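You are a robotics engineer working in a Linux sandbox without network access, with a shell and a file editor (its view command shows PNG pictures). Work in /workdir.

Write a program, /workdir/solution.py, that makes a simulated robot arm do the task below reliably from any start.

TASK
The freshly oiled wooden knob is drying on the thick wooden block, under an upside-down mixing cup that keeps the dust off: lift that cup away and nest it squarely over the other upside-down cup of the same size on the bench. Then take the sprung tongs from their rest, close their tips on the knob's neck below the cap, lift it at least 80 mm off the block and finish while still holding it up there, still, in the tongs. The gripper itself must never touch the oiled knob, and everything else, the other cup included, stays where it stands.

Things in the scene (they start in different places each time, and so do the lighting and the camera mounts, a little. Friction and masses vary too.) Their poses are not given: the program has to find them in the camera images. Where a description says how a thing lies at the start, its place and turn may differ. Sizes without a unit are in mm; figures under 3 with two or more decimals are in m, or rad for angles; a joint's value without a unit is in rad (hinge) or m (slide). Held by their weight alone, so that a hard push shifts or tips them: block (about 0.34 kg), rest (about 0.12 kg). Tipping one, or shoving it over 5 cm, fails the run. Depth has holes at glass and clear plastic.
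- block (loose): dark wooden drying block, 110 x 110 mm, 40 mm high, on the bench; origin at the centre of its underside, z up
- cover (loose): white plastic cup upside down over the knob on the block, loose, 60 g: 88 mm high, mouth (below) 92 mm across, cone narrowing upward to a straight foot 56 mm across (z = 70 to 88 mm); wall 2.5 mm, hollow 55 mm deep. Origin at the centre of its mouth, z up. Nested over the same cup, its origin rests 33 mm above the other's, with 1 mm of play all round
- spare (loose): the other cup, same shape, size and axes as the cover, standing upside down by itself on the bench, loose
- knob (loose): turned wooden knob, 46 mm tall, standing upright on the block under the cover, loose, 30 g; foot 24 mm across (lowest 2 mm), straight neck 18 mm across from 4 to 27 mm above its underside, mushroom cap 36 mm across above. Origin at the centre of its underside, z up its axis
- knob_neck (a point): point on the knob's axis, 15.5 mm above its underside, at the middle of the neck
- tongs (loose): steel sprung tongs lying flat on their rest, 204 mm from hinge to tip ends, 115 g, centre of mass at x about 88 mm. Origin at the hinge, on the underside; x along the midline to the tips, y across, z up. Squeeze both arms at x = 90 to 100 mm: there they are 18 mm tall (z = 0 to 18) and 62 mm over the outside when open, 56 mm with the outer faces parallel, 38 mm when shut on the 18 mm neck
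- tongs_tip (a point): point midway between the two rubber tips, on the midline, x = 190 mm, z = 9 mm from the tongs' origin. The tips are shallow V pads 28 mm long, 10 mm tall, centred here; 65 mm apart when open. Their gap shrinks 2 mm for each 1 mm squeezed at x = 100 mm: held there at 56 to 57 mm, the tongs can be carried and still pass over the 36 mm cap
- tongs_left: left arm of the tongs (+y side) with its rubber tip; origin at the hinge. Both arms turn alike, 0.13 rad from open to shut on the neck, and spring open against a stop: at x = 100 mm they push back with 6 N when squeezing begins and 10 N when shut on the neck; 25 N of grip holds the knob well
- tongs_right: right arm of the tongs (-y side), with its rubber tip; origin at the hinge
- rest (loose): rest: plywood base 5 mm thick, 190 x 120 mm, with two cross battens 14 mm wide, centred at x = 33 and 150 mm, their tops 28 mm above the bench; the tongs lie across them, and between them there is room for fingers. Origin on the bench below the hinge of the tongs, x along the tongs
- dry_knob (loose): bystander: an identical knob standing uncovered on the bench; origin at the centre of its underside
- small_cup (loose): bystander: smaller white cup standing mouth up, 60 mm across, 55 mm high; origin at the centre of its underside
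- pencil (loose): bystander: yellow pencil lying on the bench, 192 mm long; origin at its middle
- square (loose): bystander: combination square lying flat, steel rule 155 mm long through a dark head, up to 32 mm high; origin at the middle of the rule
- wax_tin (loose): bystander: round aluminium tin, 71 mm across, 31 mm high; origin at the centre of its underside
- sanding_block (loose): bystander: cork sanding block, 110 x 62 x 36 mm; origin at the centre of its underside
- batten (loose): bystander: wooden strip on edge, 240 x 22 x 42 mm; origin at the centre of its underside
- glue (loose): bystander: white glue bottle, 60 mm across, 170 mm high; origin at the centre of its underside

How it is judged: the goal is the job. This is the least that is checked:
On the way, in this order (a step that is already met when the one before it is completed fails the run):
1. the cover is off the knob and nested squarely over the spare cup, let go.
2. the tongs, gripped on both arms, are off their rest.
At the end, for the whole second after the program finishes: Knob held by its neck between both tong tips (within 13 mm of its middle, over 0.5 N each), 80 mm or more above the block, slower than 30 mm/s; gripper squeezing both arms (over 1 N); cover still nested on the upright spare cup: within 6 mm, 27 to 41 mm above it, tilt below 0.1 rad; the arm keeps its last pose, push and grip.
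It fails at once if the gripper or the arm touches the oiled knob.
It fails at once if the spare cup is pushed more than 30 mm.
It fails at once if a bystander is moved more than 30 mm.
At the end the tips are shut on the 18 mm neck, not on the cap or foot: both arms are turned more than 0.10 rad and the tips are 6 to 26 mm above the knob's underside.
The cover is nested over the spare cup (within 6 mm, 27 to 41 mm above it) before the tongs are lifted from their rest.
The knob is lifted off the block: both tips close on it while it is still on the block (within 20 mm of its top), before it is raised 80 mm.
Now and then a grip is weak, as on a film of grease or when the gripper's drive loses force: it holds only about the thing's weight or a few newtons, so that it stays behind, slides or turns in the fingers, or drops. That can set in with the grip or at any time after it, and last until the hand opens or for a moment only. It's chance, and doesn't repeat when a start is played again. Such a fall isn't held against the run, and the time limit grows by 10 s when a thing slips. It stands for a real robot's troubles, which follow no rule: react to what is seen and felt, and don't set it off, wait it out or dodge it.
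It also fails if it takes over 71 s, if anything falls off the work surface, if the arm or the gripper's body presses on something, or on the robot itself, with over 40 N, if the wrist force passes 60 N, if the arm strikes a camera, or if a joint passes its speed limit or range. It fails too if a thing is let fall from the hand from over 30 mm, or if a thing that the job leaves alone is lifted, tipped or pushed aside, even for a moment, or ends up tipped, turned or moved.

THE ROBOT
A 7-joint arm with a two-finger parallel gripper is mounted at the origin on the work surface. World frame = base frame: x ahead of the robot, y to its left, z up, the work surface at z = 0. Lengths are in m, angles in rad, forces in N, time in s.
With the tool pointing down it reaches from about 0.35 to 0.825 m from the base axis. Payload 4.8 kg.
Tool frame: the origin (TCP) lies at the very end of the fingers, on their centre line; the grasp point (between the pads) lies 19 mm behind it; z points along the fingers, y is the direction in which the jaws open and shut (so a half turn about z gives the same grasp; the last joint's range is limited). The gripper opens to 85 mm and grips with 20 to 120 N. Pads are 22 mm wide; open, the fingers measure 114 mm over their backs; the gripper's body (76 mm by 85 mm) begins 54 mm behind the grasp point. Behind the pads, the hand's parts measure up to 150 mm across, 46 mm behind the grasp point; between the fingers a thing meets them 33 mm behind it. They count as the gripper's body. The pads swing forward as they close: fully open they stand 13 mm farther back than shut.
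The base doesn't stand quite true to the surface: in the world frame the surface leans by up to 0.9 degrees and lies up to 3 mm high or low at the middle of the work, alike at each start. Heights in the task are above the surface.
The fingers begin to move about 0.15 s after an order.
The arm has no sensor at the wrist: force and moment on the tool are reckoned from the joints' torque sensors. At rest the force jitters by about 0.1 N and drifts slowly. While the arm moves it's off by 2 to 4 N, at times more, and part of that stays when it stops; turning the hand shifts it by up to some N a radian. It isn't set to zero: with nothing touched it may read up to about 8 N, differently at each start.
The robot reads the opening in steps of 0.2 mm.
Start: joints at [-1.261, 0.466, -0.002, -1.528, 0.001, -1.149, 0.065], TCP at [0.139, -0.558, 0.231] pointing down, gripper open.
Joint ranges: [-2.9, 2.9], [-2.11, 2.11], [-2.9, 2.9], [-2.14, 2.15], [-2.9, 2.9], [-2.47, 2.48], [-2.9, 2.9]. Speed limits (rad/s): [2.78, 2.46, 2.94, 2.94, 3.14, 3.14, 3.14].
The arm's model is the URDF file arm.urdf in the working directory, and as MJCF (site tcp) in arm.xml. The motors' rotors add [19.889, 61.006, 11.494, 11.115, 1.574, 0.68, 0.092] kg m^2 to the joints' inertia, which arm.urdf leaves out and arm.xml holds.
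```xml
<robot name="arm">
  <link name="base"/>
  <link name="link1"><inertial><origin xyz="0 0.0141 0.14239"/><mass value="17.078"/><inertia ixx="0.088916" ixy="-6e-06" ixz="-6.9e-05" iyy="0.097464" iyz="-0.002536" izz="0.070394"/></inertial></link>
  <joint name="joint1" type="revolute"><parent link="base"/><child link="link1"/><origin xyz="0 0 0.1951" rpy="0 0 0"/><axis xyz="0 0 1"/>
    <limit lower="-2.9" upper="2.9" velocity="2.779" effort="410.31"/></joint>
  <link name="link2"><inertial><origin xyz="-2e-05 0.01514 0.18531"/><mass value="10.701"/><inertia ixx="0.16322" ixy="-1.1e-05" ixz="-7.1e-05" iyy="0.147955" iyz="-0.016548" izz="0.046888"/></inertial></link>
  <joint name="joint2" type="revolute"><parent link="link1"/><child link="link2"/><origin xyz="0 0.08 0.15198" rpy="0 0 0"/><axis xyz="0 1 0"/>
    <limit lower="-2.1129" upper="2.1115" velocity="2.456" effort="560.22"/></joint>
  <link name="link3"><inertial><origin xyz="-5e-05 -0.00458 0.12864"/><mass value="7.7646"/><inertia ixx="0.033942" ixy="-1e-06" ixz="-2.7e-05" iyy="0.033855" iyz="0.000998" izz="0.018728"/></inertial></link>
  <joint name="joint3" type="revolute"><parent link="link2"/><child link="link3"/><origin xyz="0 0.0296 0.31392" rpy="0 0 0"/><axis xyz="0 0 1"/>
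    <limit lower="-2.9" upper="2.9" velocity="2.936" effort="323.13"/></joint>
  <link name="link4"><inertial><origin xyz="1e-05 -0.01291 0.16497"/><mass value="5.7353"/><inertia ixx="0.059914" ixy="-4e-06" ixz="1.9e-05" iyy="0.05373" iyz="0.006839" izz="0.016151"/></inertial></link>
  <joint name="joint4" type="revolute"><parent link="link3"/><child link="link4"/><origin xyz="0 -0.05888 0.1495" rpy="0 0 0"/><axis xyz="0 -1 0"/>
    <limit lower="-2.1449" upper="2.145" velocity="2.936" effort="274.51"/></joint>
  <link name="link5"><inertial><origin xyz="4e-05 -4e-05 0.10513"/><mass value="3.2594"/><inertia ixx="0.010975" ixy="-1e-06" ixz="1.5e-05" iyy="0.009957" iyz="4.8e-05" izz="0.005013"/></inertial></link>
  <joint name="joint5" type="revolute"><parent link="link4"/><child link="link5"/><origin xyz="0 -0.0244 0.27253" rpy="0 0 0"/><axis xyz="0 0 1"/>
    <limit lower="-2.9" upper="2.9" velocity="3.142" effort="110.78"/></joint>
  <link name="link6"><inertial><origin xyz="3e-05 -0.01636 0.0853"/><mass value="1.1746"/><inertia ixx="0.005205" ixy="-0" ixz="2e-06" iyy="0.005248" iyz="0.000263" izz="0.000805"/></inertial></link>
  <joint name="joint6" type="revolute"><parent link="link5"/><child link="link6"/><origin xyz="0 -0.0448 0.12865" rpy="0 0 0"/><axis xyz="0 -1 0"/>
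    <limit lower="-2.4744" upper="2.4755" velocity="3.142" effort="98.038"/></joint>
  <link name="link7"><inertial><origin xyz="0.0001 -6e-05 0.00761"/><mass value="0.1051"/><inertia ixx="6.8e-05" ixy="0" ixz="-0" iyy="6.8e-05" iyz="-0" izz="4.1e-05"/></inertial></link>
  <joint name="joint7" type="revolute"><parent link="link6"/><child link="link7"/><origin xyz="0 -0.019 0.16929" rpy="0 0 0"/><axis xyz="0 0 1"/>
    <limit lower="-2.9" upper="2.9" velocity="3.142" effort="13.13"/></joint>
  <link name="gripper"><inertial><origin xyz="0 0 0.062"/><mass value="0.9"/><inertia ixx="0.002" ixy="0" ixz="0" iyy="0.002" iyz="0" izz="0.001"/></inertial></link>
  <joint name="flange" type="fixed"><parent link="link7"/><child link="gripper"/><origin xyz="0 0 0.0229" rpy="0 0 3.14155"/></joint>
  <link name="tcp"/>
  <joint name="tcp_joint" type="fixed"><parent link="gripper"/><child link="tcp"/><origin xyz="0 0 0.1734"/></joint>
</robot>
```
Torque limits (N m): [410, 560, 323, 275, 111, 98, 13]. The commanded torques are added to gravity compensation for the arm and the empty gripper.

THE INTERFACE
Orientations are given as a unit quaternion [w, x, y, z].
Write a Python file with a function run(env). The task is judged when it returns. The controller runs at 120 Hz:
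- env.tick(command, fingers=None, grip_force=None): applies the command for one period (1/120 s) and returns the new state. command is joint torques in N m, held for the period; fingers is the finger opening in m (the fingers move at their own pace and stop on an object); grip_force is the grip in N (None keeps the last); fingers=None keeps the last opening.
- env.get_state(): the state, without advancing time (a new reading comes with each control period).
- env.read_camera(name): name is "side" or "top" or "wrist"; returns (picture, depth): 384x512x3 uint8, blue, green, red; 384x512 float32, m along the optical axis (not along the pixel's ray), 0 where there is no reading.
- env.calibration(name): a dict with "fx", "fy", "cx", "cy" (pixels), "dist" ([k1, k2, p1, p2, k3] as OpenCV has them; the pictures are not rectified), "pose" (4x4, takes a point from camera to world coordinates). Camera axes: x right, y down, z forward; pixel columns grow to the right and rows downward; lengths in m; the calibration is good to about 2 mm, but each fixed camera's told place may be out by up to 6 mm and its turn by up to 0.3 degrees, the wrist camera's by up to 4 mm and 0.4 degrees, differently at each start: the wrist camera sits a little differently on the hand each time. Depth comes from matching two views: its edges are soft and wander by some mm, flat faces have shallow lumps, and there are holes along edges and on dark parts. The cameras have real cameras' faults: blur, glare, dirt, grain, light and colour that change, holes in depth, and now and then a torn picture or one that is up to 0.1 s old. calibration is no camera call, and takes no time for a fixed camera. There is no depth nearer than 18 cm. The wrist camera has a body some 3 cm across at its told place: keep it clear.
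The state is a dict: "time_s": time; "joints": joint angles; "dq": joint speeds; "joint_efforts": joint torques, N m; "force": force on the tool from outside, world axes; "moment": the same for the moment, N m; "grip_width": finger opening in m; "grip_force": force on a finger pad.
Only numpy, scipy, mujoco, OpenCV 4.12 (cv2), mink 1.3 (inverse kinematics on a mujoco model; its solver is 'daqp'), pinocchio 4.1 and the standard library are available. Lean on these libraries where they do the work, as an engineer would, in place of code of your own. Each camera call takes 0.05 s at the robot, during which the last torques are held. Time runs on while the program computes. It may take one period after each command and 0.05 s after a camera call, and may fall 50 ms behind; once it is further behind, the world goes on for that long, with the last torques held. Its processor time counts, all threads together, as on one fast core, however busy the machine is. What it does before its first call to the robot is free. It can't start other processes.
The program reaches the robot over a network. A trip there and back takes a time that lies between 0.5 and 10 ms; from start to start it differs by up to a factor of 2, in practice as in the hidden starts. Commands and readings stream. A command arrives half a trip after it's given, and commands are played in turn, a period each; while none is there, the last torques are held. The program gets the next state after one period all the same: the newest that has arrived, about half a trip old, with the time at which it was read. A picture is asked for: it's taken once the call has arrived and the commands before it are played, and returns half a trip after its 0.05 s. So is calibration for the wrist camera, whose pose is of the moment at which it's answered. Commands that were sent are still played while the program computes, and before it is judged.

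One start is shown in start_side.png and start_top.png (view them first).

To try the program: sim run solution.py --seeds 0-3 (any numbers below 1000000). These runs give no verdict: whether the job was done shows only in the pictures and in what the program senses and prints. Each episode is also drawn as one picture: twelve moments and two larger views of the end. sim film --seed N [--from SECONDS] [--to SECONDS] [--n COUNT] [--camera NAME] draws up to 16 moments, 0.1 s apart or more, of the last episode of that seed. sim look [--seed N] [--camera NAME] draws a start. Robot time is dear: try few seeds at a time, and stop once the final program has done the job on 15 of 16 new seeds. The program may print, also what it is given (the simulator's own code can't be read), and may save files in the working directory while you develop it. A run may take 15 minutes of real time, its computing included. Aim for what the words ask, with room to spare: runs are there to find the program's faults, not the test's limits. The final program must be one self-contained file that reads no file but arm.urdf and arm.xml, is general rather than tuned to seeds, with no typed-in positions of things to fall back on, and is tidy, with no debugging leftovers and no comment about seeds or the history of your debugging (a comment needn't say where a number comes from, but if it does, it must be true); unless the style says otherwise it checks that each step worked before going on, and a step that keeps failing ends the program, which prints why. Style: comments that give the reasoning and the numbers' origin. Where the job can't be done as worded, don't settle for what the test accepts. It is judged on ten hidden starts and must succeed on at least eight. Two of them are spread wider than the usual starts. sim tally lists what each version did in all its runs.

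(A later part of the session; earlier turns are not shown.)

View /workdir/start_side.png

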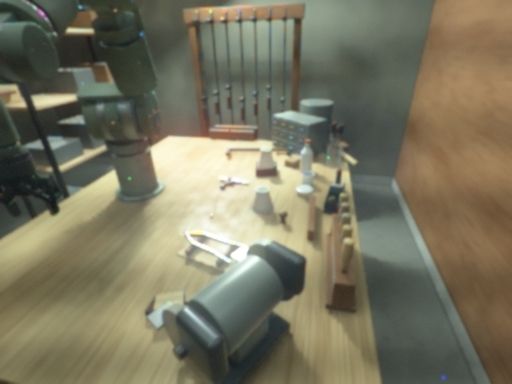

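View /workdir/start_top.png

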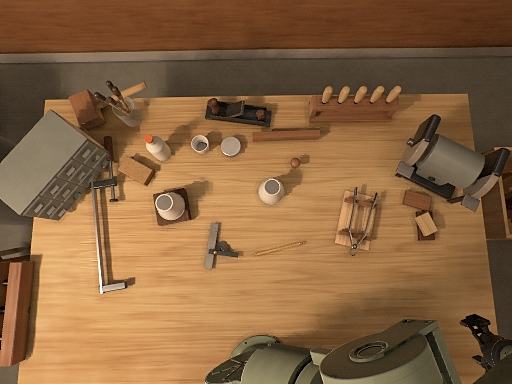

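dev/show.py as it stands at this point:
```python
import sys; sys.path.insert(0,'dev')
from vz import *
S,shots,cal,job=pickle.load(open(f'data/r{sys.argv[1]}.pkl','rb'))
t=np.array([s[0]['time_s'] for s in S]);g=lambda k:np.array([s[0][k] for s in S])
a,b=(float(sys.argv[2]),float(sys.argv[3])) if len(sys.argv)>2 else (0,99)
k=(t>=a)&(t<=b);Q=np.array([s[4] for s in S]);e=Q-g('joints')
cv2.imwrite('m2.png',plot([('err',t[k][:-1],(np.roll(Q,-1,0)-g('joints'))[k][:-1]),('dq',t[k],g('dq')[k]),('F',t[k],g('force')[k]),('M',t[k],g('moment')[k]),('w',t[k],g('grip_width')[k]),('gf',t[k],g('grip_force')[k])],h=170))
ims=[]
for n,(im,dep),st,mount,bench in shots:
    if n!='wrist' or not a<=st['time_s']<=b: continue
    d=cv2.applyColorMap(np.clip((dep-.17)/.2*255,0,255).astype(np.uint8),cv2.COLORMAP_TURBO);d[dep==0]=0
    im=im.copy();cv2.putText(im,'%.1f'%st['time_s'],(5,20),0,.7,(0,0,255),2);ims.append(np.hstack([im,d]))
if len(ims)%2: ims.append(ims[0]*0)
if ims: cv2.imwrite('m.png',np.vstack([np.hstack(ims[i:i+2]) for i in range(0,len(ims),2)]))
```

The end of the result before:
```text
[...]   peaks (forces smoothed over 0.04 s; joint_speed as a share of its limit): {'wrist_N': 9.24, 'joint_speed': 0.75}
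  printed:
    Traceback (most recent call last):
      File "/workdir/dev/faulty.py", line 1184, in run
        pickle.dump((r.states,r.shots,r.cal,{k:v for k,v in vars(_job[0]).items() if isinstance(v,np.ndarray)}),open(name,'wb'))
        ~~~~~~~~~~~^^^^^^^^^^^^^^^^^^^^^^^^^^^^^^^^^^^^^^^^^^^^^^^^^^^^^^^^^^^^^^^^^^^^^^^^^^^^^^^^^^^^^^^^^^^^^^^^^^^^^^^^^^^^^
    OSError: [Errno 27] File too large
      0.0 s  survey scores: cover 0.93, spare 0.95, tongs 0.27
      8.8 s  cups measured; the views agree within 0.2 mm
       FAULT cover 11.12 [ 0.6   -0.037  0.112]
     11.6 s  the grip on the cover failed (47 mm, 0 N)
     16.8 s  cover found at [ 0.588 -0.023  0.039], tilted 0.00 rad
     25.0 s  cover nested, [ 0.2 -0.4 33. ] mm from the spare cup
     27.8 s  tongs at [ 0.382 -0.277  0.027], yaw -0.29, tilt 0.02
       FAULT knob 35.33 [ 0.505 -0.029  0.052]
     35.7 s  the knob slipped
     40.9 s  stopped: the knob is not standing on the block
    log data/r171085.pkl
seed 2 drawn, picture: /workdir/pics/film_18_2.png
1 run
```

```bash
cd /workdir; sim film --seed 0 --from 11.8 --to 28 --n 16; sim film --seed 2 --from 35.1 --to 37.2 --n 16 --camera wrist; python dev/show.py 757030 12 30; ls -la data | head -30
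```

View /workdir/pics/film_17_0.png

View /workdir/m2.png

```text
picture: /workdir/pics/part_0_0.png
picture: /workdir/pics/part_1_2.png
total 697884
drwxr-xr-x 2 agent agent     4096 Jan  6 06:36 .
drwxr-xr-x 5 agent agent     4096 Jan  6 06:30 ..
-rw-r--r-- 1 agent agent  8259693 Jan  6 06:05 p0_0.pkl
-rw-r--r-- 1 agent agent 25660643 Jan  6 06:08 p1.pkl
-rw-r--r-- 1 agent agent 57117397 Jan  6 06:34 r011794.pkl
-rw-r--r-- 1 agent agent 57018703 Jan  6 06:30 r023770.pkl
-rw-r--r-- 1 agent agent 57155816 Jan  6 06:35 r064167.pkl
-rw-r--r-- 1 agent agent 56914526 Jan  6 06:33 r132096.pkl
-rw-r--r-- 1 agent agent 67108864 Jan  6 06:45 r171085.pkl
-rw-r--r-- 1 agent agent 56978919 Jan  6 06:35 r215607.pkl
-rw-r--r-- 1 agent agent 57041469 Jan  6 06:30 r474692.pkl
-rw-r--r-- 1 agent agent 58431719 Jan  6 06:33 r690286.pkl
-rw-r--r-- 1 agent agent 56997425 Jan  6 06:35 r712701.pkl
-rw-r--r-- 1 agent agent 57024134 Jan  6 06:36 r728517.pkl
-rw-r--r-- 1 agent agent 57010888 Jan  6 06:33 r730234.pkl
-rw-r--r-- 1 agent agent 41873323 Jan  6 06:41 r757030.pkl
```

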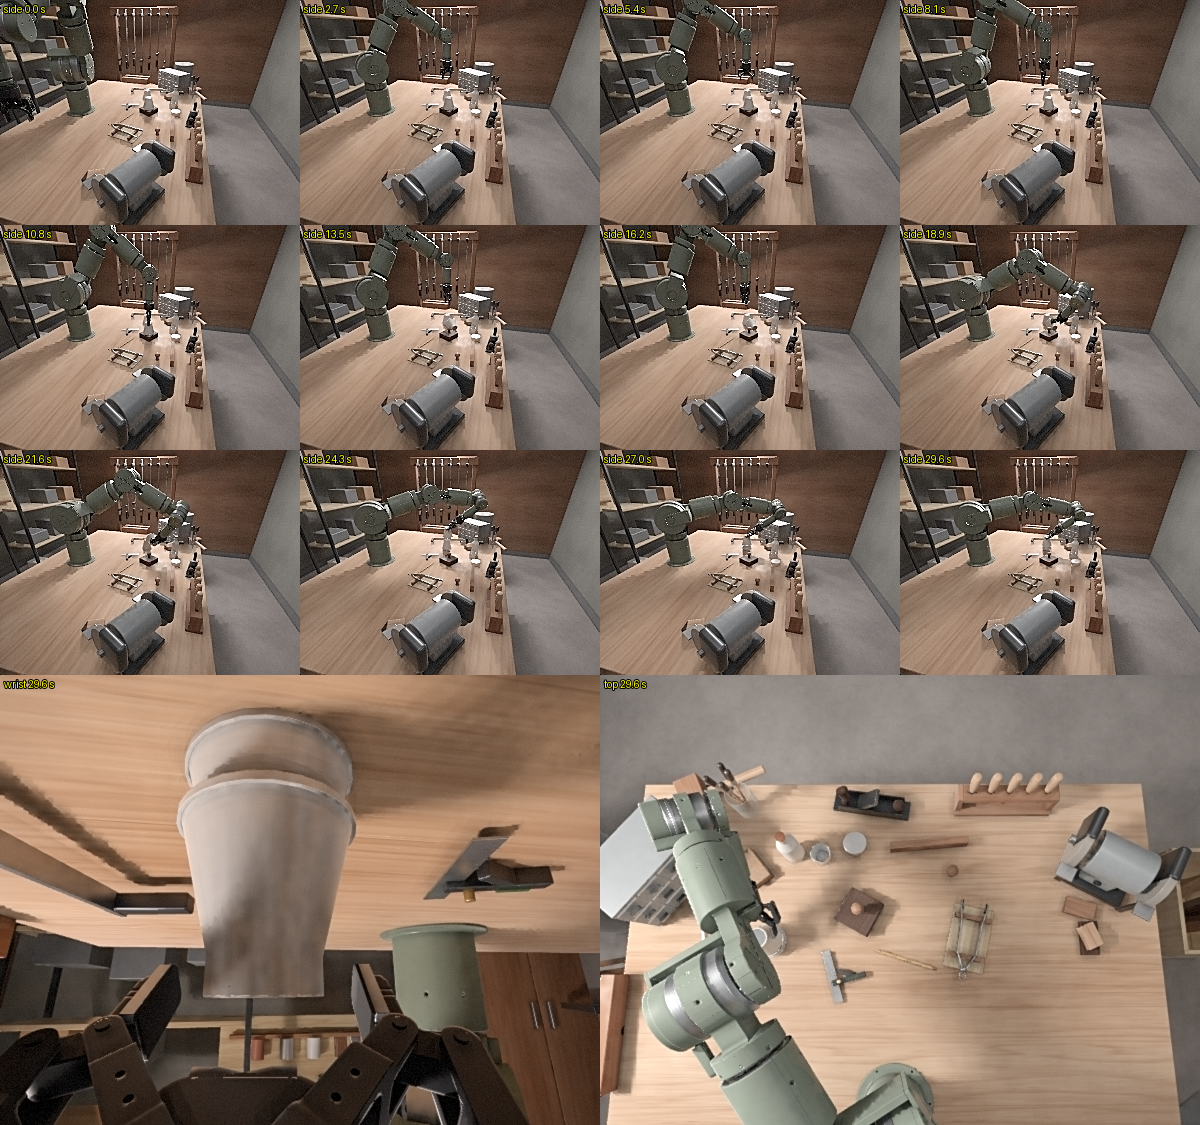

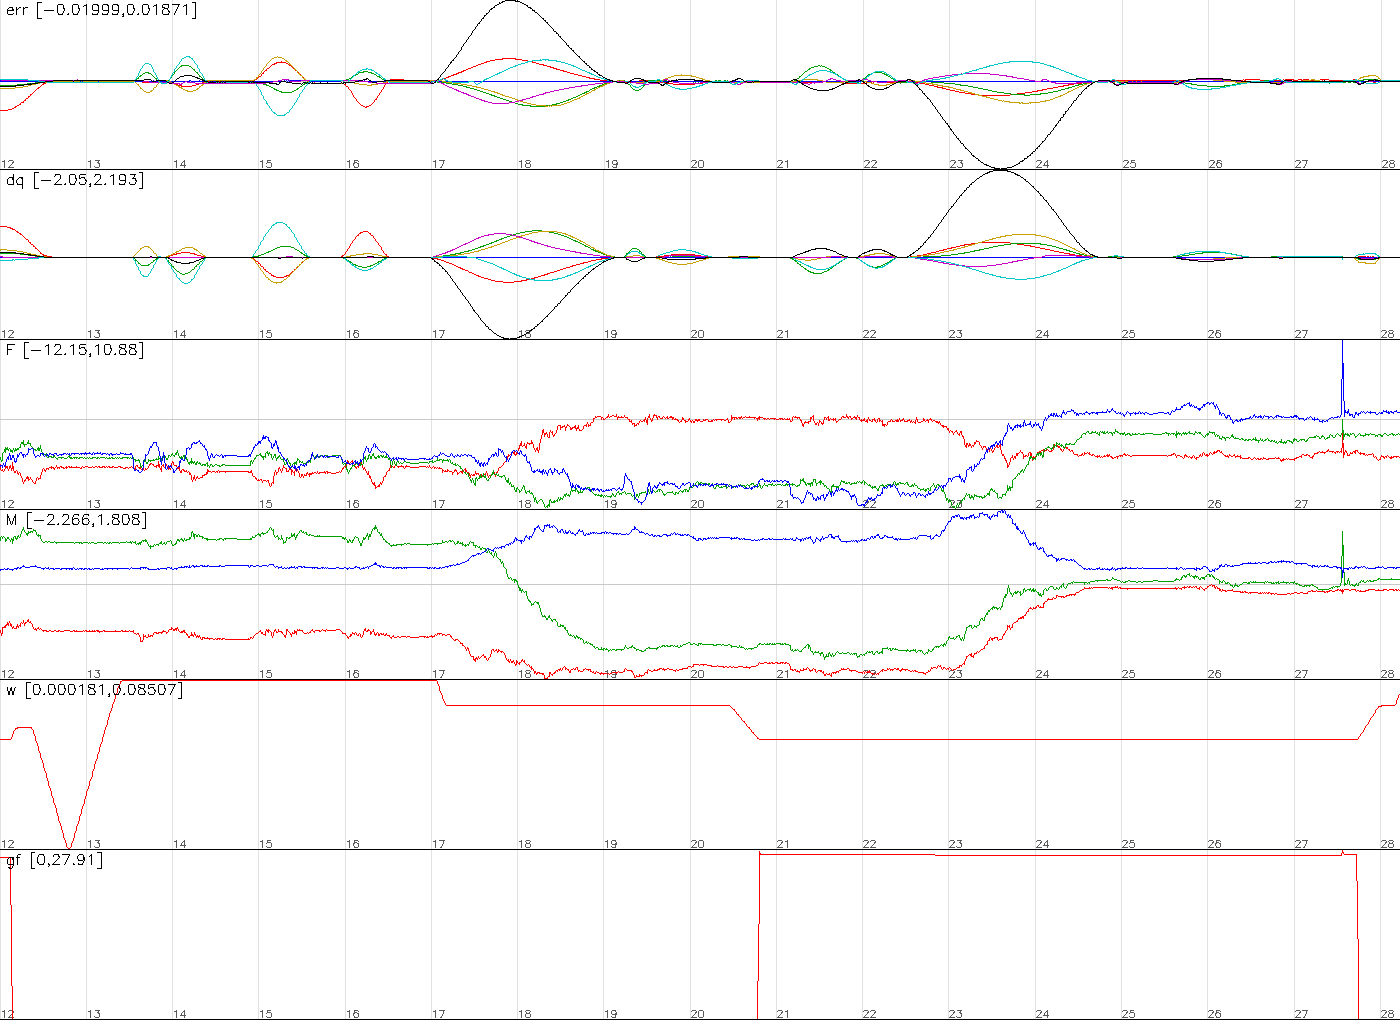

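View /workdir/pics/part_1_2.png

View /workdir/pics/film_18_2.png

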